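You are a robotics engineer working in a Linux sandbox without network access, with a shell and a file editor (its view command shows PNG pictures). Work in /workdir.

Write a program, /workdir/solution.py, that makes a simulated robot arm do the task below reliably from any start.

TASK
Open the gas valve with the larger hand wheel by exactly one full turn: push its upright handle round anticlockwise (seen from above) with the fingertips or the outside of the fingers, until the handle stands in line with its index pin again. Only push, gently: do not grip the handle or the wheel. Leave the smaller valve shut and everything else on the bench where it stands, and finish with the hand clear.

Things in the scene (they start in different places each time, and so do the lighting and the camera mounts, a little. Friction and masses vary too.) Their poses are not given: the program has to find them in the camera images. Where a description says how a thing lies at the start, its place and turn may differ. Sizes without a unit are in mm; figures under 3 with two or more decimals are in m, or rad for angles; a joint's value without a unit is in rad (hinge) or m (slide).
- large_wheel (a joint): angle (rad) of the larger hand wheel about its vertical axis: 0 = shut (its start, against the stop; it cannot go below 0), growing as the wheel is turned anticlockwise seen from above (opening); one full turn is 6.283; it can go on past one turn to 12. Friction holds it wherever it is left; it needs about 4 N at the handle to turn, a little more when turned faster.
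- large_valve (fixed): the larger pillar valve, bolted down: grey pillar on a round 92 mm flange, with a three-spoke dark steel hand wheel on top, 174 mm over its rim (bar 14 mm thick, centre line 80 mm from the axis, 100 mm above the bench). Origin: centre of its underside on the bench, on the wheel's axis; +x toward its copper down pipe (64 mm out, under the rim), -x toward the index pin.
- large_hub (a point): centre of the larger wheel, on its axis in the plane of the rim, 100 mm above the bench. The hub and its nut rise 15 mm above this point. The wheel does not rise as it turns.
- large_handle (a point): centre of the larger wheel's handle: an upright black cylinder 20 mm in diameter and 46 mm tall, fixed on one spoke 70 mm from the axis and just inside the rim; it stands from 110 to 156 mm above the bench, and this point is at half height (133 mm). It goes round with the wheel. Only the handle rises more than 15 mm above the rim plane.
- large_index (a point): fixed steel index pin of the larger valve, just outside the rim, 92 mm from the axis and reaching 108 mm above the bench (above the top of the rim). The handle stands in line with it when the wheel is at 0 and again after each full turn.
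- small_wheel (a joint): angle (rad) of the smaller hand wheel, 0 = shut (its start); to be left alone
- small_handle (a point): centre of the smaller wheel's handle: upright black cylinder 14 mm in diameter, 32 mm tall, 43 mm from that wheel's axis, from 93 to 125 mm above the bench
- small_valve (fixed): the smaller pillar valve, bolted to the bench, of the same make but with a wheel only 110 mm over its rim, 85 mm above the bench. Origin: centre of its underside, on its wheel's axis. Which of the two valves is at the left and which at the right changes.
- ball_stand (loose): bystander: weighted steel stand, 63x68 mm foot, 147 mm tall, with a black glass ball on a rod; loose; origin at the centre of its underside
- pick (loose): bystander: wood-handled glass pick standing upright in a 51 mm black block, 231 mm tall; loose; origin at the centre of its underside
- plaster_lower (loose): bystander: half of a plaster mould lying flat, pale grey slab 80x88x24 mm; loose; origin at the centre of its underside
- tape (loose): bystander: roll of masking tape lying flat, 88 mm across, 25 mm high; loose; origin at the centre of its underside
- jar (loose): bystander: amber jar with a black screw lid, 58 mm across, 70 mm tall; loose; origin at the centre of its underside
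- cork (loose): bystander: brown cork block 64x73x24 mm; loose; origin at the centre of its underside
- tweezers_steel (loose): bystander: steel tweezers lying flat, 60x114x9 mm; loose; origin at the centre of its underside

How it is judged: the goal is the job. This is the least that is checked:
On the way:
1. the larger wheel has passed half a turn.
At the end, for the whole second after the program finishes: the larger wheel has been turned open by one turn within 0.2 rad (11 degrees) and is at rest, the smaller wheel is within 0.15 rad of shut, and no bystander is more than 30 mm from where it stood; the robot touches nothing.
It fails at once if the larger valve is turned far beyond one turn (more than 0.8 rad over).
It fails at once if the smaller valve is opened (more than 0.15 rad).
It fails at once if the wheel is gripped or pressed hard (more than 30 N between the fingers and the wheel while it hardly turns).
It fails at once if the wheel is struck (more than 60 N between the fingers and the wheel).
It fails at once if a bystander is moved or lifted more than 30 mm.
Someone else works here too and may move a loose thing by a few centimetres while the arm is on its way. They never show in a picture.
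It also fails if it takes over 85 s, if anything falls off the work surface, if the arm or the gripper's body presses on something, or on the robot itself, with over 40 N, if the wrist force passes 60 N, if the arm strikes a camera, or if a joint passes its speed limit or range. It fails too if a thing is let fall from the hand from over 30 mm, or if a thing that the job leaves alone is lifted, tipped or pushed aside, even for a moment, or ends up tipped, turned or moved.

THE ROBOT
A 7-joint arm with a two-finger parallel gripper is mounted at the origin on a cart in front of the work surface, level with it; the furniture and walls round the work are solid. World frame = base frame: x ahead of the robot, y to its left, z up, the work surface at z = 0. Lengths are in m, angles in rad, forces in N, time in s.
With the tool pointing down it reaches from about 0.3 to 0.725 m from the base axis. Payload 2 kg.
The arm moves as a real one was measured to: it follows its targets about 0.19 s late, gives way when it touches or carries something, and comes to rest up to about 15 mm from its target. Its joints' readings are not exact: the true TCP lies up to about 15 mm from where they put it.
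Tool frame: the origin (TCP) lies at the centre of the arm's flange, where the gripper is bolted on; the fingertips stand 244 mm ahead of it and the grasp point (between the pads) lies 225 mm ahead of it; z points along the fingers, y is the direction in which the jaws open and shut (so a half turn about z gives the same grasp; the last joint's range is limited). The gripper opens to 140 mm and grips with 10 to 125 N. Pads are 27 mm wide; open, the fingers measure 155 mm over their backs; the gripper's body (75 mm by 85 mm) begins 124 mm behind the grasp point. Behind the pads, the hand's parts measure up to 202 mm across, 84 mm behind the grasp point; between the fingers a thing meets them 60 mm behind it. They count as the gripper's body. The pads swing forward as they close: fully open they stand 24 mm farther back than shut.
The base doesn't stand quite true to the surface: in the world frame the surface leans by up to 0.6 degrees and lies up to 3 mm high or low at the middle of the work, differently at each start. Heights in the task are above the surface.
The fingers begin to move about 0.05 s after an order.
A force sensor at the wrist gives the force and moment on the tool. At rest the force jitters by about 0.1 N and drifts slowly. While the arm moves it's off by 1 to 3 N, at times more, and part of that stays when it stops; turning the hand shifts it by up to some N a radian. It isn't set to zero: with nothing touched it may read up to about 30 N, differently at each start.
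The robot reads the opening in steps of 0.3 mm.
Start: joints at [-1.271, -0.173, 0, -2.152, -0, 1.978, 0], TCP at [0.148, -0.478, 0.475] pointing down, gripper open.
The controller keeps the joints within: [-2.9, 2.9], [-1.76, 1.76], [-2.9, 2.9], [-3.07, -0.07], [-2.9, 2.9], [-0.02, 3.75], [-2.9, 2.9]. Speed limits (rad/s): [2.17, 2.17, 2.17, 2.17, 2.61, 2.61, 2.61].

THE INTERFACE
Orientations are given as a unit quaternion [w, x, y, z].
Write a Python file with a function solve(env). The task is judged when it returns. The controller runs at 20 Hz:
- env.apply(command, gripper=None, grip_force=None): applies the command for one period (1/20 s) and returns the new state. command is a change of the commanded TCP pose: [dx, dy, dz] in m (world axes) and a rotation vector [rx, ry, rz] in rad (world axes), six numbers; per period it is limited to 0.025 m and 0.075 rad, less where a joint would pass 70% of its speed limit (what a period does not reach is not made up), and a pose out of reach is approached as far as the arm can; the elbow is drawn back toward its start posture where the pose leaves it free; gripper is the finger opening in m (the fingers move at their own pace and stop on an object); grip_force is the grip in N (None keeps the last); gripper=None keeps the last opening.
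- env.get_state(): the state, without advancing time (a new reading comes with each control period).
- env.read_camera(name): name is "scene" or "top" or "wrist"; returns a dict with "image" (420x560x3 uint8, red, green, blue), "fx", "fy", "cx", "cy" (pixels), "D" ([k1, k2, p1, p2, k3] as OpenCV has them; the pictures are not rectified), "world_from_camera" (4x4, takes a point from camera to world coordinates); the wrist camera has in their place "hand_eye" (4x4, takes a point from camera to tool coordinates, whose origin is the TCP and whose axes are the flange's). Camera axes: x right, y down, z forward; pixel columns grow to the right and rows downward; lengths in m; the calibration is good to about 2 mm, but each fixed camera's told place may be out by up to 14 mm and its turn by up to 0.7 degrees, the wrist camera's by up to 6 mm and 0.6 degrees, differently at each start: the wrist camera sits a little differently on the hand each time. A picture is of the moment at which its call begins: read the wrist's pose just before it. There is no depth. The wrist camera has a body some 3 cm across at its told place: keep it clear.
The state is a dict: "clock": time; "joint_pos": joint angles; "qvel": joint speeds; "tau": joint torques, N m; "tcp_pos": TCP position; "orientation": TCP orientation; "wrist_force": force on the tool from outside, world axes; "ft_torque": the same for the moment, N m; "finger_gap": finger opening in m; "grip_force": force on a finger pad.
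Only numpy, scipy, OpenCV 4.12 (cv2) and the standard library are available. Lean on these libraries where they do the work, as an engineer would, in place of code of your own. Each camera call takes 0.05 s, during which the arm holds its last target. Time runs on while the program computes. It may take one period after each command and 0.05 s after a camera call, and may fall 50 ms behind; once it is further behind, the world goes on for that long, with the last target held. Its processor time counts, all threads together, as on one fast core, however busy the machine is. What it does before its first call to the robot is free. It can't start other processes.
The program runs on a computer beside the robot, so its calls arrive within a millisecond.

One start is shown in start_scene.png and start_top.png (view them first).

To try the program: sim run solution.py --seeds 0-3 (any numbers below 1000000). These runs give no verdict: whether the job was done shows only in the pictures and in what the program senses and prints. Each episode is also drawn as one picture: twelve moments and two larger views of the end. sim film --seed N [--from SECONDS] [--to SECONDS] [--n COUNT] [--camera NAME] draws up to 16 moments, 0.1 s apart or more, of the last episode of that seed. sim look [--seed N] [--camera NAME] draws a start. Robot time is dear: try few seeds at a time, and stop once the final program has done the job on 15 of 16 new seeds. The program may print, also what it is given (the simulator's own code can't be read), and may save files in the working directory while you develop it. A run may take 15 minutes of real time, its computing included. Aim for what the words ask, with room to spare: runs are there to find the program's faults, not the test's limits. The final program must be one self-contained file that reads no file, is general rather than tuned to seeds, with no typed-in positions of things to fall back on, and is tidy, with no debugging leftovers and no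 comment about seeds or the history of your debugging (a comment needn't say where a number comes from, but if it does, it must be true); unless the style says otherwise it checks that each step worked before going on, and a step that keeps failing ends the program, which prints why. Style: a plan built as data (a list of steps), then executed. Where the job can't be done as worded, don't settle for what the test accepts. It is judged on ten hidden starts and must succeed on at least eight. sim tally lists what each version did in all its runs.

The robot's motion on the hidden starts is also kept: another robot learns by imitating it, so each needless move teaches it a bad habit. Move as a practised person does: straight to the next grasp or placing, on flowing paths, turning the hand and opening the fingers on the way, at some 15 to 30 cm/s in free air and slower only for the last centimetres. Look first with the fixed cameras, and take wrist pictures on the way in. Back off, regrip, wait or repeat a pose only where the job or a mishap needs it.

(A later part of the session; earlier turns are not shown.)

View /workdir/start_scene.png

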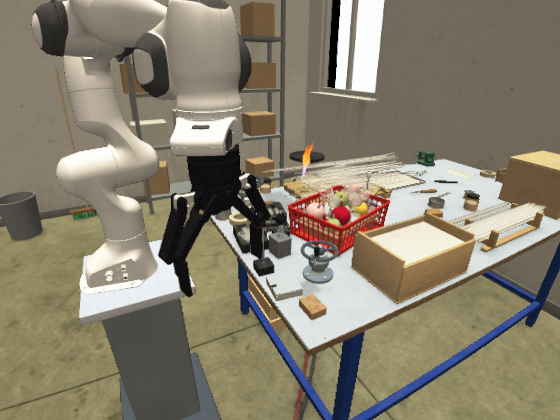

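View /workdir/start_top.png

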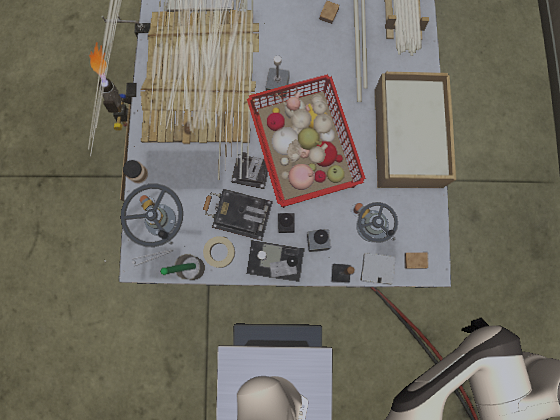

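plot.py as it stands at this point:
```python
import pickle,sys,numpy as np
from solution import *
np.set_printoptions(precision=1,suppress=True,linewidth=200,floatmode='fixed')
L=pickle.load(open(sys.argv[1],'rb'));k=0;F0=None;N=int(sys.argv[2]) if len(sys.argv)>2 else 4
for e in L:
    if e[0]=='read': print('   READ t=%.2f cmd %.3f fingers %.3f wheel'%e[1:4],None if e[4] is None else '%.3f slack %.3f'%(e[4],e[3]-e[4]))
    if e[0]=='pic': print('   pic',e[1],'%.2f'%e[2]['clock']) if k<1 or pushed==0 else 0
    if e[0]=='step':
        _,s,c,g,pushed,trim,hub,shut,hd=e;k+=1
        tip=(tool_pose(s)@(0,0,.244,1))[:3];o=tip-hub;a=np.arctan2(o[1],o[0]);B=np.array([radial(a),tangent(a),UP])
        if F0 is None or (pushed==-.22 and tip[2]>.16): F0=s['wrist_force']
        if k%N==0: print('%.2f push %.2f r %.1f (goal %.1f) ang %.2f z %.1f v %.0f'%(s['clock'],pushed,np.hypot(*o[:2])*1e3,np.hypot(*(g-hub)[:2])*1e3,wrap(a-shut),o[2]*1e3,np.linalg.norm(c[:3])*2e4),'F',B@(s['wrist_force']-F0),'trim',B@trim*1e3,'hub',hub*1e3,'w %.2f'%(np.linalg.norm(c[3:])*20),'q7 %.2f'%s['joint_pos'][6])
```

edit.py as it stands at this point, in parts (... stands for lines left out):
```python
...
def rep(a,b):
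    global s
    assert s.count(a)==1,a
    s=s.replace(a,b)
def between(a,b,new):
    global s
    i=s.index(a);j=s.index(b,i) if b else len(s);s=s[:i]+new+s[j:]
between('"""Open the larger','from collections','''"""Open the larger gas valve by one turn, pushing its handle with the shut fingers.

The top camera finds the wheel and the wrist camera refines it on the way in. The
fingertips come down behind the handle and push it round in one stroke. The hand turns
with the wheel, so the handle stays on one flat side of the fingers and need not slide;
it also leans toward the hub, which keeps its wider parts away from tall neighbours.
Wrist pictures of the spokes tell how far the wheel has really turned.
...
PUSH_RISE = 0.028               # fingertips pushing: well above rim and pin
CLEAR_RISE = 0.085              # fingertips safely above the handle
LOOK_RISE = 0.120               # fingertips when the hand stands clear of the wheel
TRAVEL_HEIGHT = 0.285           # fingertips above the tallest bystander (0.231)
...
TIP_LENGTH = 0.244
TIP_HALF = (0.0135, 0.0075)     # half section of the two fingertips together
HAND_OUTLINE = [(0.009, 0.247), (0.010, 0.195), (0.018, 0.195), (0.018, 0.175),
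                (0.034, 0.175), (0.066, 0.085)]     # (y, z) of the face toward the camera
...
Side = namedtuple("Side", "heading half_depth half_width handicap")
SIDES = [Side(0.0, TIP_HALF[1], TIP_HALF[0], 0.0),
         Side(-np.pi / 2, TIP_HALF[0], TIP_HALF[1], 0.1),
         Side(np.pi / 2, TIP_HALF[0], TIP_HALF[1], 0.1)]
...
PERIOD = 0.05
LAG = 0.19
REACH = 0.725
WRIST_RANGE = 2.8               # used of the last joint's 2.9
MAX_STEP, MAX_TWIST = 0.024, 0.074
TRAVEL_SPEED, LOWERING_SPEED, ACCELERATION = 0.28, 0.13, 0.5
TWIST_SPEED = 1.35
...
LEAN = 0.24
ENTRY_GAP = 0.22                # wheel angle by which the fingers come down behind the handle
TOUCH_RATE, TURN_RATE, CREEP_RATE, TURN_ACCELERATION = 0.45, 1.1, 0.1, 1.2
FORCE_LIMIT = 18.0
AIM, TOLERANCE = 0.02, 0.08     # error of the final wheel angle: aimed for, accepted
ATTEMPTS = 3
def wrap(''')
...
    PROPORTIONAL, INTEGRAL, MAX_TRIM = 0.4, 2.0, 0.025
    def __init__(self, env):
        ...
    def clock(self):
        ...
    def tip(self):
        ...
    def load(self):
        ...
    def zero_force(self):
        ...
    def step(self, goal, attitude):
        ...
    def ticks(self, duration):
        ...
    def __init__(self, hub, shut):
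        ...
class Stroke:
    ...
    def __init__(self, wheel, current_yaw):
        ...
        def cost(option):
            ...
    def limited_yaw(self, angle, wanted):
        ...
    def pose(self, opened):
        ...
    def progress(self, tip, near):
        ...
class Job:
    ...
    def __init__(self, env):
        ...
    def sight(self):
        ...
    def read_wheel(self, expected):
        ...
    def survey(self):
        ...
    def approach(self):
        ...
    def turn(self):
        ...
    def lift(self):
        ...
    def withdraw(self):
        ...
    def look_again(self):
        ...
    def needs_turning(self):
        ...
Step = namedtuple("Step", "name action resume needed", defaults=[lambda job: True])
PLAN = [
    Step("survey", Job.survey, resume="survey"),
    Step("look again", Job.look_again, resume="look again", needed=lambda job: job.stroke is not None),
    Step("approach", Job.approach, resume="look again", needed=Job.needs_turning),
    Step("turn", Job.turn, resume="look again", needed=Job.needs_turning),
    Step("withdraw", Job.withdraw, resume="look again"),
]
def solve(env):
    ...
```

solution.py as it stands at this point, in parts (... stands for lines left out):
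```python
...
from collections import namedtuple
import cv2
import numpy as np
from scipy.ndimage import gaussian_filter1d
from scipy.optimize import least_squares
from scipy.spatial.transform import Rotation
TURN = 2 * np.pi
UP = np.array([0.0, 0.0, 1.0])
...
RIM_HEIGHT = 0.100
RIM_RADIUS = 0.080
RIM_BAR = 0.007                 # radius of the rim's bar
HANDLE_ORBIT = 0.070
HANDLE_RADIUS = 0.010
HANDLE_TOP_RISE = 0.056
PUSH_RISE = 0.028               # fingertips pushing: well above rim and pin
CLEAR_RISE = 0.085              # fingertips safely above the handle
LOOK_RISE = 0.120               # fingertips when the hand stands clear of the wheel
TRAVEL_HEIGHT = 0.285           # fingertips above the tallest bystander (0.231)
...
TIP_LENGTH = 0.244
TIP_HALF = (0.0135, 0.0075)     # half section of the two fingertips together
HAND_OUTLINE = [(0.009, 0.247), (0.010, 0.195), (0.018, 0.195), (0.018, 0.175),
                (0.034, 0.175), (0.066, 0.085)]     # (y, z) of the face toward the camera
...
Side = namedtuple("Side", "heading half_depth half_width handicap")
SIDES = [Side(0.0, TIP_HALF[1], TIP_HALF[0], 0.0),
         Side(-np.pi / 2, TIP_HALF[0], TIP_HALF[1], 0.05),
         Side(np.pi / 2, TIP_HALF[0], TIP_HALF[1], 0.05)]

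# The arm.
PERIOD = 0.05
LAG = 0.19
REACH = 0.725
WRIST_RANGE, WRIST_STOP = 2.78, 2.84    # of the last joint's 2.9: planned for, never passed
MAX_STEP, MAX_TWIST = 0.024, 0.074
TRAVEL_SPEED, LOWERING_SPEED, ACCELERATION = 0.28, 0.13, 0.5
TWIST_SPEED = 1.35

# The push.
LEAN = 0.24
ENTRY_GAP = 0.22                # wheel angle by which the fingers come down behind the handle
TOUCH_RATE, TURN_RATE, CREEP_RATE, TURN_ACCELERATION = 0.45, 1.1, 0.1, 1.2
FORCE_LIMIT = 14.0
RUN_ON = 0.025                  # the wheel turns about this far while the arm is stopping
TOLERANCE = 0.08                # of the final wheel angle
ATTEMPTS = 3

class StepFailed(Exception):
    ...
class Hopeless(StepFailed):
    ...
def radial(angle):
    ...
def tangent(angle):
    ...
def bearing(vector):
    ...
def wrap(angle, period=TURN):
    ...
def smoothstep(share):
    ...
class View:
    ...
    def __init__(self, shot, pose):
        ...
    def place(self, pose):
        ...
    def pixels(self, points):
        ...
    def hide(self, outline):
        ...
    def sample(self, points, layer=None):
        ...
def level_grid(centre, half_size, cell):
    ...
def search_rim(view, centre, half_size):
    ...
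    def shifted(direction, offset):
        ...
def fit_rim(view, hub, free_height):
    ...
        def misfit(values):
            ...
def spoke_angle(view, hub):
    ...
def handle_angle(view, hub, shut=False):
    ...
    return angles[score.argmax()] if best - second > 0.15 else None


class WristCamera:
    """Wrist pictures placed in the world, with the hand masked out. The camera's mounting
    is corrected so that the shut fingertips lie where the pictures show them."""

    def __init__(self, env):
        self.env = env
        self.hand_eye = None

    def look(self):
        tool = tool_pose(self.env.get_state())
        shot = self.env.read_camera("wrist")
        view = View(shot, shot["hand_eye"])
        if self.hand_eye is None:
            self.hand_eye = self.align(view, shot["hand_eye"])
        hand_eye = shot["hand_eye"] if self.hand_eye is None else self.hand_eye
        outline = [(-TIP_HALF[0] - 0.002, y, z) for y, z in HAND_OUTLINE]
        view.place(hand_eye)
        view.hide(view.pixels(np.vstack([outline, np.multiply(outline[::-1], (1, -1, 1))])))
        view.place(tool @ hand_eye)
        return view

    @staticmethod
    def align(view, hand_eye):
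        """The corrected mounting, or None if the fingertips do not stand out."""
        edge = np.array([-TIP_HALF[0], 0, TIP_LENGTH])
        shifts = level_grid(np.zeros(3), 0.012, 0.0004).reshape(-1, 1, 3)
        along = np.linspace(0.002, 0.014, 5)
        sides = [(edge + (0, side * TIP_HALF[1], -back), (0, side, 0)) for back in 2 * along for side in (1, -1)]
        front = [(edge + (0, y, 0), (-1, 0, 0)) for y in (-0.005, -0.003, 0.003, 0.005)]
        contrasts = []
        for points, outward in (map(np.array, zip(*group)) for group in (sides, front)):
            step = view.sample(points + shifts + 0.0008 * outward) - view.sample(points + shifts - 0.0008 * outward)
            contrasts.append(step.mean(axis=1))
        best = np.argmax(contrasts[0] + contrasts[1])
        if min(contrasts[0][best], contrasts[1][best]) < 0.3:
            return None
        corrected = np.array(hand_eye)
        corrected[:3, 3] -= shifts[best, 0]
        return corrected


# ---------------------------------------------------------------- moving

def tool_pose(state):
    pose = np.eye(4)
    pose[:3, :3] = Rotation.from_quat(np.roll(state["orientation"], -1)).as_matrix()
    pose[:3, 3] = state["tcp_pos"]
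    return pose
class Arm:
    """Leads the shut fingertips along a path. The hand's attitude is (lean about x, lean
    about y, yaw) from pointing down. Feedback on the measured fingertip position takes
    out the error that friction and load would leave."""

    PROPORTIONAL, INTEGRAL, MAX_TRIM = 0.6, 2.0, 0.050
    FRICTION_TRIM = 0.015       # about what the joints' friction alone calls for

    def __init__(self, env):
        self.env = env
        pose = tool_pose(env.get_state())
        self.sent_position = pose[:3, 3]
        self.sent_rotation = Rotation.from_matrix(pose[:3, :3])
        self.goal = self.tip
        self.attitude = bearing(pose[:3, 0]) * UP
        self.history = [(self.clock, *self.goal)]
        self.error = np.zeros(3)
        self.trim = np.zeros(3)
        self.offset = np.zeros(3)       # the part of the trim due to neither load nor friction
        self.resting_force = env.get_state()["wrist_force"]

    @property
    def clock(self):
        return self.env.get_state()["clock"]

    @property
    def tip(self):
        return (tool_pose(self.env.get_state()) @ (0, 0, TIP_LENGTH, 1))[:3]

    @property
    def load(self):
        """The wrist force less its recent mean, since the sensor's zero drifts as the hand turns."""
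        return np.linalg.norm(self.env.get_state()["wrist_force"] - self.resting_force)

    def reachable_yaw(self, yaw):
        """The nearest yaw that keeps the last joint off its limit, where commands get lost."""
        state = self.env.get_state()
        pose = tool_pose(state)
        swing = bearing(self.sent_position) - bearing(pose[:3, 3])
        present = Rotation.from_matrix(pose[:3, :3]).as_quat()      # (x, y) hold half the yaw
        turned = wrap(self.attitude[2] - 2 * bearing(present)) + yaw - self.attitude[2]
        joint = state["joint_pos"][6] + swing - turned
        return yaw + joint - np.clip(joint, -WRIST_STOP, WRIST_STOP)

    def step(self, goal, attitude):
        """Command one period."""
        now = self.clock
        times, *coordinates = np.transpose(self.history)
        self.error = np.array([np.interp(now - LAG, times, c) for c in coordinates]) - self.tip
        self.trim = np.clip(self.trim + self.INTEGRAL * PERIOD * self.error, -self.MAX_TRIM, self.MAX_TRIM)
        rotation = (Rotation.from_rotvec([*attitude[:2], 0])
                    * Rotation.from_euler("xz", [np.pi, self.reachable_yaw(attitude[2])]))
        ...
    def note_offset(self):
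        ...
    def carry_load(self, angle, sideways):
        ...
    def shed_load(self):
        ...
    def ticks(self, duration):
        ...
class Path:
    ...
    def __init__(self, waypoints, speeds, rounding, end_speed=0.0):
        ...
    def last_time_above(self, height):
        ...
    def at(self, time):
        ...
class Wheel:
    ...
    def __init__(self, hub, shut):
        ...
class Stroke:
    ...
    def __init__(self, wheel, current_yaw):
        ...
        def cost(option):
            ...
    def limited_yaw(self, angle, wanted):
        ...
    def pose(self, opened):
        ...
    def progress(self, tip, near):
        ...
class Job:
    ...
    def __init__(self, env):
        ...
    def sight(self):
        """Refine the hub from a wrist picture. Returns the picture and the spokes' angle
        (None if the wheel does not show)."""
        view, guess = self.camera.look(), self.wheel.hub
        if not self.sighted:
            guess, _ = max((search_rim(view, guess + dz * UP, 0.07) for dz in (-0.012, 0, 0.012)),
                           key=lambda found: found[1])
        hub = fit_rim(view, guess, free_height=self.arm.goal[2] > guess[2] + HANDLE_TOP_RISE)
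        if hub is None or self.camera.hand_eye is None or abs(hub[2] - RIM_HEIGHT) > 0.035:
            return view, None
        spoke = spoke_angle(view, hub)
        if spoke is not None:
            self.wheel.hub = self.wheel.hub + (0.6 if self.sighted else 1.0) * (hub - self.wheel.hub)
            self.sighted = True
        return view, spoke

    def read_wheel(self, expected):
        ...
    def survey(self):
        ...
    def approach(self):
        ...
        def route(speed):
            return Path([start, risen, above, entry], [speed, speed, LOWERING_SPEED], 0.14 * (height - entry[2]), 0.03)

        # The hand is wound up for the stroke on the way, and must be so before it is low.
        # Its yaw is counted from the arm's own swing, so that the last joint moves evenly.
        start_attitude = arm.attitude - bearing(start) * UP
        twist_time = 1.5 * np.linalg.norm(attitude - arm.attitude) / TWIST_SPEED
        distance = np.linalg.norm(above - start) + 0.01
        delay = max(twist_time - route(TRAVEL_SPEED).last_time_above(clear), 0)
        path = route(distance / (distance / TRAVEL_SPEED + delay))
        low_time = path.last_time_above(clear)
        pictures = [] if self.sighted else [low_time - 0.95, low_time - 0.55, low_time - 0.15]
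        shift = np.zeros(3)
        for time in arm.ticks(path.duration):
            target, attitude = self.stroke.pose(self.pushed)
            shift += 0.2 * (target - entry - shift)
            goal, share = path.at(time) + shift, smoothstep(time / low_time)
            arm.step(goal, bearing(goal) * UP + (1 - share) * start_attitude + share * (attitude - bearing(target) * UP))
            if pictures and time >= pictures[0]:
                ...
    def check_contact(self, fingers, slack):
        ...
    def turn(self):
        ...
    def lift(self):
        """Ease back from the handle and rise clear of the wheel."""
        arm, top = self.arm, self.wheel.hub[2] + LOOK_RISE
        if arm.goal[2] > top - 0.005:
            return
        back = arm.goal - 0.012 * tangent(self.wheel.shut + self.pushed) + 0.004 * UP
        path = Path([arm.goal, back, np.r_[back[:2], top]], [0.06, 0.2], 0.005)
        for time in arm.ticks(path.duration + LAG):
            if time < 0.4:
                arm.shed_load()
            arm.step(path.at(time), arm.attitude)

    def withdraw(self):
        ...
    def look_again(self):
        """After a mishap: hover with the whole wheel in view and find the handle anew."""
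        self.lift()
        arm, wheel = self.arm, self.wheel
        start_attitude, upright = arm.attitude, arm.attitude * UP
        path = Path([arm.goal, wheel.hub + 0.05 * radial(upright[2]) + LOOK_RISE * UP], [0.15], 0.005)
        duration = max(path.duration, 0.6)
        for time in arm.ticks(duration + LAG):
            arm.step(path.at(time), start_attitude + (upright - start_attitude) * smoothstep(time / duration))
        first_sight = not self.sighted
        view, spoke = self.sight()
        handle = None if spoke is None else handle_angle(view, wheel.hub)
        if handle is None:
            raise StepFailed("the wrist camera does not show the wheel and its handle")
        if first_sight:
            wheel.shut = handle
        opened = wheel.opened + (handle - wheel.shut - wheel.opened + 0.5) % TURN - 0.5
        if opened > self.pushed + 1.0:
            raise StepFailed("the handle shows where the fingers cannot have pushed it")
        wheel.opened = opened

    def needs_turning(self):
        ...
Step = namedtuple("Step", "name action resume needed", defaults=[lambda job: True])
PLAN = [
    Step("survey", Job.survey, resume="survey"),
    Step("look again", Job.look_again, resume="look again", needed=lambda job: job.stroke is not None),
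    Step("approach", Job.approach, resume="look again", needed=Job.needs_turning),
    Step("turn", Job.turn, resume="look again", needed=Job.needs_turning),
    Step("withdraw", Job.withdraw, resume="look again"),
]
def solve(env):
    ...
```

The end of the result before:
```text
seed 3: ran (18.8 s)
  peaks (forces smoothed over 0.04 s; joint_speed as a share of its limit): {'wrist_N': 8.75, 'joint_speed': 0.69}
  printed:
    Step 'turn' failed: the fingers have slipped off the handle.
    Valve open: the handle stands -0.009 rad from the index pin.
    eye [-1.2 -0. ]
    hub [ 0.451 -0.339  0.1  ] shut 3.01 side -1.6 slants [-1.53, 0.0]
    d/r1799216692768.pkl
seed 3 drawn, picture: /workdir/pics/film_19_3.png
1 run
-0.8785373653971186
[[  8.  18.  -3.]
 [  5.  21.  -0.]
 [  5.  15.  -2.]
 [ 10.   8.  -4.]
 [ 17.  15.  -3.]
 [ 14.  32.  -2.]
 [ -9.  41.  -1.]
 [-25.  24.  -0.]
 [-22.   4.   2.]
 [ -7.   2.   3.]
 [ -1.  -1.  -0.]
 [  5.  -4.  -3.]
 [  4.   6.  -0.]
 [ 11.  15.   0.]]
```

```bash
cd /workdir; cat > edit5.py <<'E'
exec(open('edit.py').read().split("between('\"\"\"Open")[0])
between('''    def __init__(self, env):
        self.env = env
        self.hand_eye''','# ---------------------------------------------------------------- moving','''    def __init__(self, env):
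        self.env = env
        self.hand_eye = None
        self.best_contrast = 0.3        # that a picture of the fingertips has to beat

    def look(self, fingers_free):
        tool = tool_pose(self.env.get_state())
        shot = self.env.read_camera("wrist")
        view = View(shot, shot["hand_eye"])
        if fingers_free:
            self.align(view, shot["hand_eye"])
        hand_eye = shot["hand_eye"] if self.hand_eye is None else self.hand_eye
        outline = [(-TIP_HALF[0] - 0.002, y, z) for y, z in HAND_OUTLINE]
        view.place(hand_eye)
        view.hide(view.pixels(np.vstack([outline, np.multiply(outline[::-1], (1, -1, 1))])))
        view.place(tool @ hand_eye)
        return view

    def align(self, view, told_hand_eye):
        """Correct the mounting, if the fingertips stand out better than they did so far."""
        shifts = level_grid(np.zeros(3), 0.012, 0.0004).reshape(-1, 1, 3)
        tip_edge = shifts + (-TIP_HALF[0], 0, TIP_LENGTH)

        def contrast(points, outward):
            spots, margin = tip_edge + points, 0.0008 * np.array(outward)
            return (view.sample(spots + margin) - view.sample(spots - margin)).mean(axis=1)

        left, right = (contrast([(0, sign * TIP_HALF[1], -back) for back in np.linspace(0.004, 0.028, 5)],
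                                (0, sign, 0)) for sign in (1, -1))
        front = contrast([(0, y, 0) for y in (-0.005, -0.003, 0.003, 0.005)], (-1, 0, 0))
        best = np.argmax(left + right + front)
        weakest = min(left[best], right[best], front[best])
        if weakest > self.best_contrast:
            self.best_contrast = weakest
            self.hand_eye = np.array(told_hand_eye)
            self.hand_eye[:3, 3] -= shifts[best, 0]


''')
rep('''        view, guess = self.camera.look(), self.wheel.hub
''','''        guess = self.wheel.hub
        hand_high = self.arm.goal[2] > guess[2] + HANDLE_TOP_RISE
        view = self.camera.look(fingers_free=hand_high)
''')
rep('free_height=self.arm.goal[2] > guess[2] + HANDLE_TOP_RISE','free_height=hand_high')
rep('planned for, never passed','planned for, guarded at')
rep('''            arm.step(goal, bearing(goal) * UP + (1 - share) * start_attitude + share * (attitude - bearing(target) * UP))
''','''            end_attitude = attitude - bearing(target) * UP
            arm.step(goal, bearing(goal) * UP + (1 - share) * start_attitude + share * end_attitude)
''')
rep('''            return Path([start, risen, above, entry], [speed, speed, LOWERING_SPEED], 0.14 * (height - entry[2]), 0.03)
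''','''            return Path([start, risen, above, entry], [speed, speed, LOWERING_SPEED],
                        rounding=0.14 * (height - entry[2]), end_speed=TOUCH_RATE * HANDLE_ORBIT)
''')
rep('[0.06, 0.2], 0.005)','[0.06, 0.2], rounding=0.005)')
rep('[0.15], 0.005)','[0.15], rounding=0.005)')
rep('LEAN = 0.24\n','LEAN = 0.24                     # of the hand toward the hub\n')
open('solution.py','w').write(s)
E
python3 edit5.py; cat > t13.py <<'E'
from solution import *
import pickle,glob
class E:
    def get_state(s): return s.s
    def read_camera(s,n): return s.c
for f in sorted(glob.glob('d/r*'))[-9:]:
    P=[x for x in pickle.load(open(f,'rb')) if x[0]=='pic' and x[1]=='wrist'];o=[]
    for x in P[:3]+P[-1:]:
        e=E();cam=WristCamera(e);e.s,e.c=x[2:];cam.look(True)
        o.append(None if cam.hand_eye is None else '%.1f %.1f c%.1f'%(*((cam.hand_eye-e.c['hand_eye'])[:2,3]*1e3),cam.best_contrast))
    print(o)
E
python3 t13.py; sim run solution.py --seeds 1000-1007
```

```text
['-3.2 -4.0 c1.1', '-3.2 -4.0 c1.7', '-3.2 -4.0 c1.7', '-3.2 -4.0 c1.6']
['-0.8 -2.0 c1.7', '-0.8 -2.0 c1.9', '-0.8 -2.0 c1.9', '-0.4 -1.6 c1.8']
['-5.6 0.8 c2.2', '-5.6 0.8 c2.2', '-5.2 0.8 c0.9', '-5.6 0.8 c1.9']
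['-0.8 -0.8 c1.7', '-0.4 -0.8 c0.7', '-0.8 -0.8 c1.4', '-0.4 -0.8 c1.3']
['-3.2 -4.0 c0.9', '-3.2 -4.0 c1.6', '-3.2 -4.0 c1.3', '-3.2 -4.0 c1.7']
['-2.8 -2.4 c0.8', '-2.8 -2.8 c1.1', '-2.8 -2.8 c1.2', '-2.8 -2.8 c0.7']
['6.4 -2.4 c1.0', '6.4 -2.4 c1.4', '6.4 -2.4 c1.3', '6.0 -2.4 c1.5']
['3.6 -0.8 c1.4', '3.6 -0.8 c1.3', '3.6 -0.8 c1.3', '3.6 -0.8 c1.4']
['-1.2 0.0 c1.7', '-1.2 0.0 c1.7', '-1.2 0.0 c1.6', '-1.6 0.0 c2.0']
seed 1000: ran (14.8 s)
  peaks (forces smoothed over 0.04 s; joint_speed as a share of its limit): {'wrist_N': 8.38, 'joint_speed': 0.53}
  printed:
    Valve open: the handle stands -0.017 rad from the index pin.
seed 1001: ran (14.15 s)
  peaks (forces smoothed over 0.04 s; joint_speed as a share of its limit): {'wrist_N': 8.51, 'joint_speed': 0.59}
  printed:
    Valve open: the handle stands -0.017 rad from the index pin.
seed 1002: ran (14.1 s)
  peaks (forces smoothed over 0.04 s; joint_speed as a share of its limit): {'wrist_N': 8.02, 'joint_speed': 0.55}
  printed:
    Valve open: the handle stands -0.009 rad from the index pin.
seed 1003: ran (14.7 s)
  peaks (forces smoothed over 0.04 s; joint_speed as a share of its limit): {'wrist_N': 8.84, 'joint_speed': 0.57}
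  printed:
    Valve open: the handle stands +0.026 rad from the index pin.
seed 1004: ran (14.15 s)
  peaks (forces smoothed over 0.04 s; joint_speed as a share of its limit): {'wrist_N': 7.6, 'joint_speed': 0.55}
  printed:
    Valve open: the handle stands -0.009 rad from the index pin.
seed 1005: ran (14.0 s)
  peaks (forces smoothed over 0.04 s; joint_speed as a share of its limit): {'wrist_N': 7.91, 'joint_speed': 0.54}
  printed:
    Valve open: the handle stands -0.009 rad from the index pin.
seed 1006: ran (12.9 s)
  peaks (forces smoothed over 0.04 s; joint_speed as a share of its limit): {'wrist_N': 19.04, 'joint_speed': 0.66}
  printed:
    Step 'turn' failed: the handle resists with 14 N.
    Step 'look again' failed: the wrist camera does not show the wheel and its handle.
    Step 'look again' failed: the wrist camera does not show the wheel and its handle.
    Step 'look again' failed: the wrist camera does not show the wheel and its handle.
    Giving up.
seed 1007: ran (14.25 s)
  peaks (forces smoothed over 0.04 s; joint_speed as a share of its limit): {'wrist_N': 8.29, 'joint_speed': 0.56}
  printed:
    Valve open: the handle stands +0.026 rad from the index pin.
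seed 1000 drawn, picture: /workdir/pics/film_27_1000.png
seed 1001 drawn, picture: /workdir/pics/film_27_1001.png
seed 1002 drawn, picture: /workdir/pics/film_27_1002.png
seed 1003 drawn, picture: /workdir/pics/film_27_1003.png
seed 1004 drawn, picture: /workdir/pics/film_27_1004.png
seed 1005 drawn, picture: /workdir/pics/film_27_1005.png
seed 1006 drawn, picture: /workdir/pics/film_27_1006.png
seed 1007 drawn, picture: /workdir/pics/film_27_1007.png
8 run
```

View /workdir/pics/film_27_1006.png

```bash
cd /workdir; sim tally | tail -3; cat solution.py wrap.py > dev.py; sim run dev.py --seeds 1006; f=$(ls d/r*|tail -1); python3 plot.py $f 2 | sed -n '18,140p'| sed 's/hub.*\] w/w/'; python3 - $f <<'E'
import pickle,sys,cv2,numpy as np
P=[e for e in pickle.load(open(sys.argv[1],'rb')) if e[0]=='pic' and e[1]=='wrist'];ims=[]
for e in P:
    im=e[3]['image'][...,::-1].copy();cv2.putText(im,'%.2f'%e[2]['clock'],(5,25),0,.8,(0,0,255),2);ims.append(im)
while len(ims)%4: ims.append(ims[0]*0)
cv2.imwrite('m.png',cv2.resize(np.vstack([np.hstack(ims[i:i+4]) for i in range(0,len(ims),4)]),None,fx=.8,fy=.8,interpolation=cv2.INTER_AREA))
E
```

View /workdir/m.png

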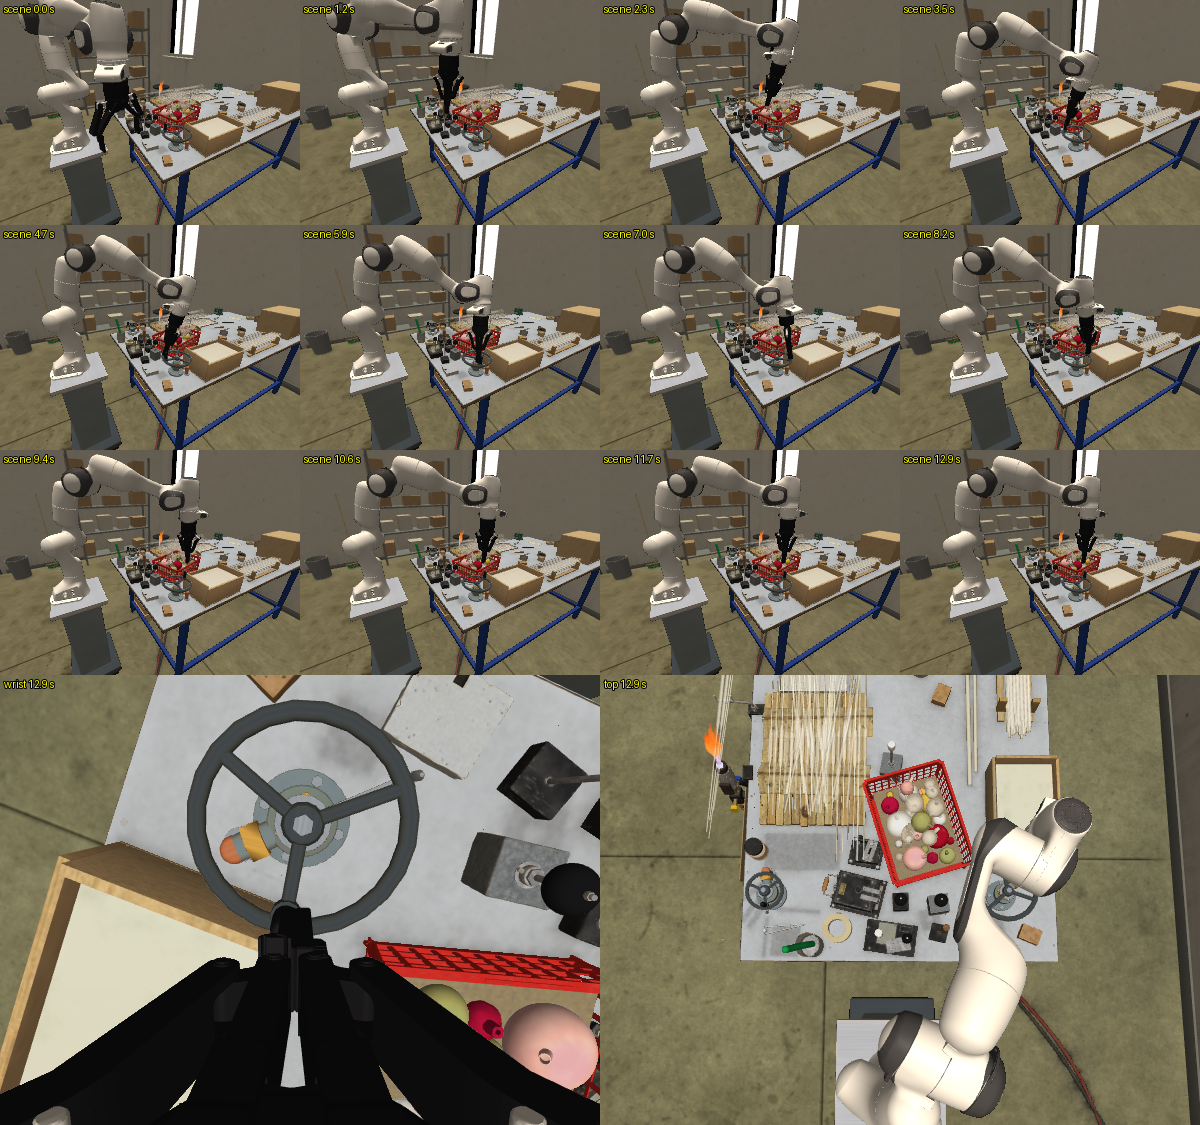

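```text
version 7, dev.py: 4 runs, on seeds 10,46,61,162; peak wrist force 9 N, highest fall 0 mm, largest shift of a thing to be left alone 0 mm
version 8, dev.py: 1 runs, on seeds 3; peak wrist force 9 N, highest fall 0 mm, largest shift of a thing to be left alone 0 mm
version 9, solution.py as it stands: 8 runs, on seeds 1000-1007; peak wrist force 19 N, highest fall 0 mm, largest shift of a thing to be left alone 0 mm
seed 1006: ran (12.9 s)
  peaks (forces smoothed over 0.04 s; joint_speed as a share of its limit): {'wrist_N': 19.04, 'joint_speed': 0.66}
  printed:
    Step 'turn' failed: the handle resists with 14 N.
    Step 'look again' failed: the wrist camera does not show the wheel and its handle.
    Step 'look again' failed: the wrist camera does not show the wheel and its handle.
    Step 'look again' failed: the wrist camera does not show the wheel and its handle.
    Giving up.
    eye [ 4.4 -2.4]
    hub [ 0.52  -0.344  0.096] shut 2.34 side 0.0 slants [-0.57, 0.16]
    d/r1799216842677.pkl
seed 1006 drawn, picture: /workdir/pics/film_28_1006.png
1 run
   READ t=1.75 cmd -0.220 fingers 0.000 wheel 0.017 slack -0.017
1.80 push -0.22 r 96.9 (goal 90.8) ang 0.09 z 190.3 v 412 F [0.0 0.0 0.0] trim [-2.5 -6.9  2.7] w 1.48 q7 1.88
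1.90 push -0.22 r 92.9 (goal 87.4) ang -0.16 z 189.6 v 161 F [0.0 0.0 0.0] trim [-1.2 -7.5  2.4] w 1.48 q7 2.01
2.00 push -0.22 r 92.5 (goal 86.0) ang -0.37 z 186.4 v 155 F [0.0 0.0 0.0] trim [-0.4 -7.9  2.1] w 1.48 q7 2.16
2.10 push -0.22 r 92.1 (goal 84.6) ang -0.51 z 178.4 v 169 F [0.0 0.0 0.0] trim [-0.3 -7.7  1.5] w 1.15 q7 2.31
   READ t=2.15 cmd -0.220 fingers 0.000 wheel 0.000 slack 0.000
2.25 push -0.22 r 88.1 (goal 82.9) ang -0.53 z 158.2 v 147 F [0.0 0.0 0.0] trim [-1.3 -6.7  0.7] w 1.47 q7 2.48
2.35 push -0.22 r 85.2 (goal 82.1) ang -0.47 z 144.3 v 138 F [0.0 0.0 0.0] trim [-2.4 -6.1  0.0] w 0.70 q7 2.58
2.45 push -0.22 r 81.2 (goal 81.6) ang -0.44 z 131.1 v 139 F [0.0 0.0 0.0] trim [-2.9 -6.3 -0.5] w 0.34 q7 2.67
   READ t=2.55 cmd -0.220 fingers 0.000 wheel 0.000 slack 0.000
2.60 push -0.22 r 77.7 (goal 80.2) ang -0.47 z 111.8 v 270 F [0.0 0.0 0.0] trim [-2.3 -6.8 -1.0] w 0.03 q7 2.76
2.70 push -0.22 r 78.9 (goal 80.4) ang -0.50 z 99.6 v 145 F [0.0 0.0 0.0] trim [-1.7 -6.7 -1.6] w 0.03 q7 2.78
2.80 push -0.22 r 80.0 (goal 80.4) ang -0.51 z 85.9 v 137 F [0.0 0.0 0.0] trim [-1.4 -6.1 -2.3] w 0.06 q7 2.79
2.90 push -0.22 r 80.3 (goal 80.5) ang -0.50 z 71.4 v 128 F [0.0 0.0 0.0] trim [-1.4 -5.4 -2.8] w 0.05 q7 2.80
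3.00 push -0.22 r 80.0 (goal 80.5) ang -0.47 z 57.4 v 105 F [-0.7  0.7  0.9] trim [-1.5 -5.0 -3.0] w 0.02 q7 2.80
3.10 push -0.22 r 79.6 (goal 80.6) ang -0.44 z 44.6 v 59 F [-0.4  0.4  0.8] trim [-1.5 -5.0 -3.1] w 0.01 q7 2.80
3.20 push -0.20 r 80.0 (goal 80.6) ang -0.44 z 34.0 v 8 F [-0.1  0.1 -0.5] trim [-1.3 -5.4 -3.3] w 0.11 q7 2.80
3.30 push -0.15 r 81.1 (goal 80.2) ang -0.44 z 27.4 v 12 F [0.7 0.5 0.0] trim [-0.9 -5.9 -3.4] w 0.11 q7 2.80
3.40 push -0.11 r 82.0 (goal 79.8) ang -0.44 z 25.3 v 30 F [0.2 0.1 0.9] trim [-0.9 -6.2 -3.0] w 0.11 q7 2.80
3.50 push -0.06 r 81.8 (goal 79.5) ang -0.43 z 24.9 v 37 F [ 0.4 -0.0  1.4] trim [-1.0 -5.9 -2.5] w 0.12 q7 2.81
3.60 push -0.02 r 80.6 (goal 79.2) ang -0.41 z 24.5 v 37 F [ 0.3 -0.5  1.3] trim [-1.2 -5.0 -1.8] w 0.12 q7 2.81
3.70 push 0.03 r 78.1 (goal 78.8) ang -0.37 z 24.4 v 32 F [ 1.2 -0.1  2.5] trim [-1.3 -3.7 -1.1] w 0.12 q7 2.81
3.80 push 0.07 r 76.5 (goal 78.5) ang -0.34 z 24.5 v 30 F [ 0.9 -2.3 -0.0] trim [-1.0 -2.4 -0.4] w 0.12 q7 2.81
3.90 push 0.12 r 76.7 (goal 78.2) ang -0.33 z 24.8 v 49 F [-0.2 -3.8 -1.0] trim [-0.5 -0.8  0.3] w 0.12 q7 2.81
4.00 push 0.17 r 76.4 (goal 77.9) ang -0.31 z 24.9 v 50 F [-0.6 -4.4 -1.5] trim [-0.3  1.5  0.9] w 0.16 q7 2.81
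4.10 push 0.24 r 75.8 (goal 77.6) ang -0.25 z 25.0 v 41 F [-1.8 -4.8 -1.5] trim [-0.0  3.9  1.5] w 0.19 q7 2.80
4.20 push 0.32 r 75.2 (goal 77.2) ang -0.17 z 25.5 v 33 F [-0.7 -4.0 -1.1] trim [0.4 6.2 2.1] w 0.23 q7 2.79
4.30 push 0.41 r 75.0 (goal 76.8) ang -0.07 z 26.3 v 28 F [-1.0 -4.1 -0.9] trim [0.9 8.0 2.6] w 0.27 q7 2.78
4.40 push 0.51 r 75.2 (goal 76.4) ang 0.03 z 27.2 v 29 F [-1.2 -3.7 -0.9] trim [1.3 9.5 2.9] w 0.34 q7 2.77
4.50 push 0.62 r 75.7 (goal 76.0) ang 0.14 z 27.9 v 33 F [-0.3 -3.9 -1.4] trim [ 1.6 10.7  3.0] w 0.48 q7 2.76
   READ t=4.55 cmd 0.618 fingers 0.371 wheel 0.436 slack -0.065
4.65 push 0.78 r 74.7 (goal 75.6) ang 0.30 z 28.4 v 42 F [-0.0 -5.7 -1.2] trim [ 1.6 11.7  2.9] w 0.82 q7 2.73
4.75 push 0.89 r 73.8 (goal 75.5) ang 0.40 z 28.3 v 37 F [ 0.6 -5.5  0.7] trim [ 1.7 13.0  2.9] w 0.99 q7 2.68
4.85 push 1.00 r 73.1 (goal 75.5) ang 0.52 z 28.3 v 33 F [ 0.1 -5.4  3.1] trim [ 2.3 14.1  2.8] w 1.06 q7 2.61
4.95 push 1.11 r 72.4 (goal 75.5) ang 0.65 z 28.4 v 31 F [-1.8 -4.6  2.0] trim [ 3.0 15.0  2.7] w 1.09 q7 2.53
5.05 push 1.22 r 71.8 (goal 75.5) ang 0.77 z 28.5 v 31 F [-2.7 -5.1  4.0] trim [ 3.9 15.6  2.6] w 1.10 q7 2.43
5.15 push 1.33 r 71.3 (goal 75.5) ang 0.89 z 28.6 v 32 F [-2.2 -4.9  1.2] trim [ 4.8 16.1  2.5] w 1.10 q7 2.34
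   READ t=5.25 cmd 1.387 fingers 1.179 wheel 1.222 slack -0.042
5.30 push 1.50 r 71.4 (goal 76.3) ang 1.06 z 28.7 v 103 F [-1.3 -5.1  1.3] trim [ 5.8 16.4  2.4] w 1.48 q7 2.19
5.40 push 1.61 r 72.3 (goal 75.5) ang 1.16 z 28.6 v 28 F [-1.0 -4.6  2.6] trim [ 6.5 16.8  2.3] w 1.44 q7 2.11
5.50 push 1.72 r 72.1 (goal 75.5) ang 1.28 z 28.5 v 34 F [-3.1 -5.8  3.6] trim [ 7.5 17.1  2.2] w 1.10 q7 2.00
5.60 push 1.83 r 72.9 (goal 75.5) ang 1.41 z 28.3 v 27 F [-1.9 -4.8  3.7] trim [ 8.4 17.2  2.1] w 1.10 q7 1.88
5.70 push 1.94 r 74.4 (goal 75.5) ang 1.52 z 28.0 v 34 F [-2.9 -4.0  1.2] trim [ 9.0 17.1  2.0] w 1.10 q7 1.78
5.80 push 2.05 r 74.3 (goal 75.5) ang 1.63 z 28.0 v 33 F [-1.1 -5.1  2.1] trim [ 9.0 17.0  2.0] w 1.10 q7 1.67
5.90 push 2.16 r 74.1 (goal 75.5) ang 1.73 z 28.2 v 38 F [-1.0 -3.3  1.8] trim [ 8.9 17.0  2.0] w 1.10 q7 1.56
   READ t=6.00 cmd 2.212 fingers 2.017 wheel 2.016 slack 0.001
6.05 push 2.32 r 75.1 (goal 76.4) ang 1.86 z 28.3 v 148 F [-1.4 -3.4  1.1] trim [ 8.3 17.4  2.0] w 1.48 q7 1.40
6.15 push 2.43 r 76.4 (goal 75.5) ang 1.95 z 28.6 v 38 F [-0.8 -4.1  2.7] trim [ 7.7 18.0  1.9] w 1.44 q7 1.31
6.25 push 2.54 r 76.3 (goal 75.5) ang 2.06 z 28.7 v 53 F [-0.7 -5.1  3.4] trim [ 7.3 18.8  1.7] w 1.10 q7 1.20
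6.35 push 2.65 r 76.1 (goal 75.5) ang 2.18 z 28.8 v 39 F [ 0.0 -3.3  2.6] trim [ 7.0 19.6  1.6] w 1.10 q7 1.08
6.45 push 2.76 r 76.1 (goal 75.5) ang 2.29 z 28.9 v 40 F [-0.3 -4.0  2.5] trim [ 6.7 20.3  1.4] w 1.10 q7 0.97
6.55 push 2.87 r 76.2 (goal 75.5) ang 2.40 z 29.1 v 44 F [ 0.4 -3.6  1.1] trim [ 6.3 21.0  1.2] w 1.10 q7 0.86
6.65 push 2.98 r 76.2 (goal 75.5) ang 2.51 z 29.2 v 43 F [ 1.0 -5.9  1.9] trim [ 5.9 21.7  1.0] w 1.10 q7 0.74
   READ t=6.75 cmd 3.037 fingers 2.801 wheel 2.775 slack 0.026
6.80 push 3.15 r 76.9 (goal 75.9) ang 2.66 z 29.2 v 153 F [ 1.8 -3.5  1.1] trim [ 5.1 22.5  0.8] w 1.48 q7 0.57
6.90 push 3.26 r 76.6 (goal 75.5) ang 2.76 z 29.3 v 29 F [ 2.4 -6.7 -0.0] trim [ 4.5 23.3  0.5] w 1.44 q7 0.48
7.00 push 3.37 r 76.5 (goal 75.5) ang 2.89 z 29.3 v 47 F [ 3.3 -6.7  2.6] trim [ 4.7 24.1  0.2] w 1.10 q7 0.35
7.10 push 3.48 r 76.4 (goal 75.5) ang 3.03 z 29.3 v 31 F [ 3.8 -6.6  1.4] trim [ 5.0 24.6 -0.0] w 1.10 q7 0.22
7.20 push 3.59 r 76.3 (goal 75.5) ang -3.12 z 29.3 v 29 F [ 4.5 -6.9  1.1] trim [ 5.3 24.8 -0.3] w 1.10 q7 0.09
7.30 push 3.70 r 76.4 (goal 75.5) ang -2.99 z 29.2 v 29 F [ 4.1 -5.9  1.9] trim [ 5.4 24.8 -0.5] w 1.10 q7 -0.03
7.40 push 3.81 r 76.5 (goal 75.5) ang -2.88 z 29.2 v 29 F [ 4.3 -4.8 -0.8] trim [ 5.4 24.6 -0.8] w 1.10 q7 -0.16
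   READ t=7.50 cmd 3.862 fingers 3.699 wheel 3.665 slack 0.034
7.55 push 3.97 r 77.1 (goal 75.3) ang -2.73 z 29.2 v 126 F [-0.7 -8.6  1.6] trim [ 4.6 24.5 -1.0] w 1.48 q7 -0.35
7.65 push 4.08 r 76.9 (goal 75.5) ang -2.72 z 29.1 v 64 F [  3.6 -12.1  -0.4] trim [ 1.8 25.0 -1.2] w 1.44 q7 -0.44
7.75 push 4.19 r 76.9 (goal 75.5) ang -2.72 z 29.1 v 106 F [  3.2 -15.9  -1.7] trim [-1.2 27.0 -1.5] w 1.10 q7 -0.57
7.85 push 4.30 r 76.3 (goal 75.5) ang -2.70 z 29.2 v 110 F [  4.0 -17.0  -0.9] trim [-4.9 29.9 -1.7] w 1.10 q7 -0.70
7.95 push 4.30 r 75.2 (goal 75.6) ang -2.67 z 29.3 v 88 F [  4.1 -19.5   1.1] trim [-2.6 18.8 -1.0] w 0.00 q7 -0.81
8.05 push 4.30 r 74.4 (goal 76.8) ang -2.65 z 29.4 v 53 F [  3.1 -17.6   1.1] trim [-2.0 14.4 -0.7] w 0.00 q7 -0.88
8.15 push 4.30 r 73.8 (goal 78.4) ang -2.63 z 29.6 v 104 F [  5.8 -16.5  -1.0] trim [-1.6 12.2 -0.5] w 0.00 q7 -0.92
8.25 push 4.30 r 72.8 (goal 79.1) ang -2.60 z 30.3 v 160 F [  5.7 -12.3  -5.2] trim [-0.6 10.3 -0.2] w 0.00 q7 -0.94
8.35 push 4.30 r 71.2 (goal 79.1) ang -2.51 z 32.6 v 217 F [ 2.6 -9.2 -5.9] trim [ 1.3 14.0  0.5] w 0.00 q7 -0.95
8.45 push 4.30 r 72.5 (goal 79.1) ang -2.40 z 40.2 v 263 F [ 2.3 -6.2 -4.2] trim [ 4.5 15.5  2.4] w 0.00 q7 -0.96
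8.55 push 4.30 r 79.6 (goal 79.1) ang -2.32 z 58.3 v 196 F [ 2.3 -3.5  0.5] trim [ 6.7 15.3  5.1] w 0.00 q7 -0.96
8.65 push 4.30 r 86.1 (goal 79.1) ang -2.26 z 84.6 v 116 F [ 1.4 -0.4  0.8] trim [ 7.2 13.8  7.6] w 0.00 q7 -0.96
8.75 push 4.30 r 87.4 (goal 79.1) ang -2.25 z 110.2 v 48 F [ 3.0 -1.6  3.4] trim [ 5.6 12.1  8.2] w 0.00 q7 -0.96
8.85 push 4.30 r 84.0 (goal 79.1) ang -2.30 z 126.3 v 64 F [ 2.4 -2.1  3.0] trim [ 3.5 10.6  6.8] w 0.00 q7 -0.97
8.95 push 4.30 r 80.3 (goal 79.1) ang -2.36 z 130.2 v 42 F [ 1.7 -1.4  2.9] trim [ 2.1 10.0  4.5] w 0.00 q7 -0.98
9.05 push 4.30 r 77.6 (goal 79.1) ang -2.37 z 126.4 v 25 F [ 2.0 -0.9  0.8] trim [ 1.8 10.0  2.5] w 0.00 q7 -0.99
9.15 push 4.30 r 76.6 (goal 78.6) ang -2.34 z 121.4 v 63 F [ 2.3 -1.9  0.7] trim [ 2.6 10.0  1.5] w 0.26 q7 -0.99
9.25 push 4.30 r 78.0 (goal 74.3) ang -2.30 z 119.1 v 80 F [ 2.0 -1.8  1.0] trim [3.4 9.4 1.4] w 0.49 q7 -0.99
9.35 push 4.30 r 77.4 (goal 66.0) ang -2.23 z 118.2 v 89 F [ 2.5 -2.3  0.3] trim [3.9 8.0 1.6] w 0.59 q7 -0.99
9.45 push 4.30 r 71.1 (goal 56.7) ang -2.15 z 118.0 v 86 F [ 2.6 -2.8  1.7] trim [3.8 6.1 2.0] w 0.56 q7 -0.97
9.55 push 4.30 r 62.8 (goal 51.6) ang -2.06 z 118.8 v 68 F [ 1.3 -2.6  0.7] trim [3.4 4.5 2.4] w 0.39 q7 -0.94
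9.65 push 4.30 r 56.3 (goal 50.0) ang -1.94 z 120.9 v 24 F [ 1.6 -2.4 -0.0] trim [2.8 3.3 2.5] w 0.09 q7 -0.91
9.75 push 4.30 r 53.8 (goal 50.0) ang -1.86 z 123.4 v 30 F [ 1.9 -2.1  0.4] trim [2.2 2.1 2.2] w 0.00 q7 -0.88
9.85 push 4.30 r 53.9 (goal 50.0) ang -1.85 z 124.2 v 28 F [ 1.4 -2.5  1.2] trim [1.4 0.8 1.4] w 0.00 q7 -0.87
10.00 push 4.30 r 53.4 (goal 51.4) ang -1.90 z 121.2 v 22 F [ 2.1 -2.7  0.9] trim [ 0.7 -0.1  0.8] w 0.00 q7 -0.87
10.10 push 4.30 r 51.0 (goal 50.0) ang -1.95 z 118.9 v 22 F [ 1.6 -2.6  0.2] trim [ 0.5 -0.6  0.7] w 0.00 q7 -0.87
10.20 push 4.30 r 49.4 (goal 50.0) ang -1.98 z 118.2 v 12 F [ 1.4 -2.6  0.3] trim [ 0.6 -0.6  0.9] w 0.00 q7 -0.87
10.30 push 4.30 r 49.6 (goal 50.0) ang -1.99 z 119.1 v 5 F [ 2.1 -2.5  0.6] trim [ 0.8 -0.6  1.3] w 0.00 q7 -0.87
10.40 push 4.30 r 50.7 (goal 50.0) ang -1.99 z 120.2 v 9 F [ 2.1 -2.4  0.6] trim [ 0.8 -0.5  1.4] w 0.00 q7 -0.87
10.50 push 4.30 r 51.4 (goal 50.0) ang -1.98 z 120.6 v 10 F [ 1.9 -2.0  0.7] trim [ 0.6 -0.4  1.3] w 0.00 q7 -0.87
10.60 push 4.30 r 51.1 (goal 50.0) ang -1.99 z 120.4 v 2 F [ 1.9 -1.9  0.9] trim [ 0.4 -0.4  1.2] w 0.00 q7 -0.87
10.70 push 4.30 r 50.2 (goal 50.0) ang -2.00 z 120.2 v 6 F [ 2.2 -2.1  0.6] trim [ 0.2 -0.3  1.1] w 0.00 q7 -0.87
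10.85 push 4.30 r 50.0 (goal 50.2) ang -2.00 z 120.1 v 3 F [ 1.8 -2.5  0.7] trim [ 0.3 -0.0  1.1] w 0.00 q7 -0.87
10.95 push 4.30 r 49.9 (goal 50.0) ang -2.01 z 119.9 v 2 F [ 1.8 -1.9  0.5] trim [0.4 0.3 1.1] w 0.00 q7 -0.87
11.05 push 4.30 r 49.9 (goal 50.0) ang -2.00 z 119.8 v 3 F [ 1.9 -2.0  0.9] trim [0.5 0.6 1.1] w 0.00 q7 -0.87
11.15 push 4.30 r 49.9 (goal 50.0) ang -2.00 z 119.7 v 2 F [ 1.9 -1.5  0.7] trim [0.5 0.8 1.1] w 0.00 q7 -0.87
11.25 push 4.30 r 49.7 (goal 50.0) ang -2.01 z 119.6 v 4 F [ 1.6 -1.8  0.6] trim [0.5 1.0 1.2] w 0.00 q7 -0.87
11.35 push 4.30 r 49.4 (goal 50.0) ang -2.01 z 119.5 v 5 F [ 2.0 -1.6  0.7] trim [0.6 1.3 1.3] w 0.00 q7 -0.87
11.45 push 4.30 r 49.3 (goal 50.0) ang -2.01 z 119.4 v 5 F [ 1.8 -2.0  1.0] trim [0.7 1.6 1.4] w 0.00 q7 -0.87
11.55 push 4.30 r 49.4 (goal 50.0) ang -2.01 z 119.3 v 4 F [ 1.7 -1.6  1.0] trim [0.8 1.9 1.5] w 0.00 q7 -0.87
```

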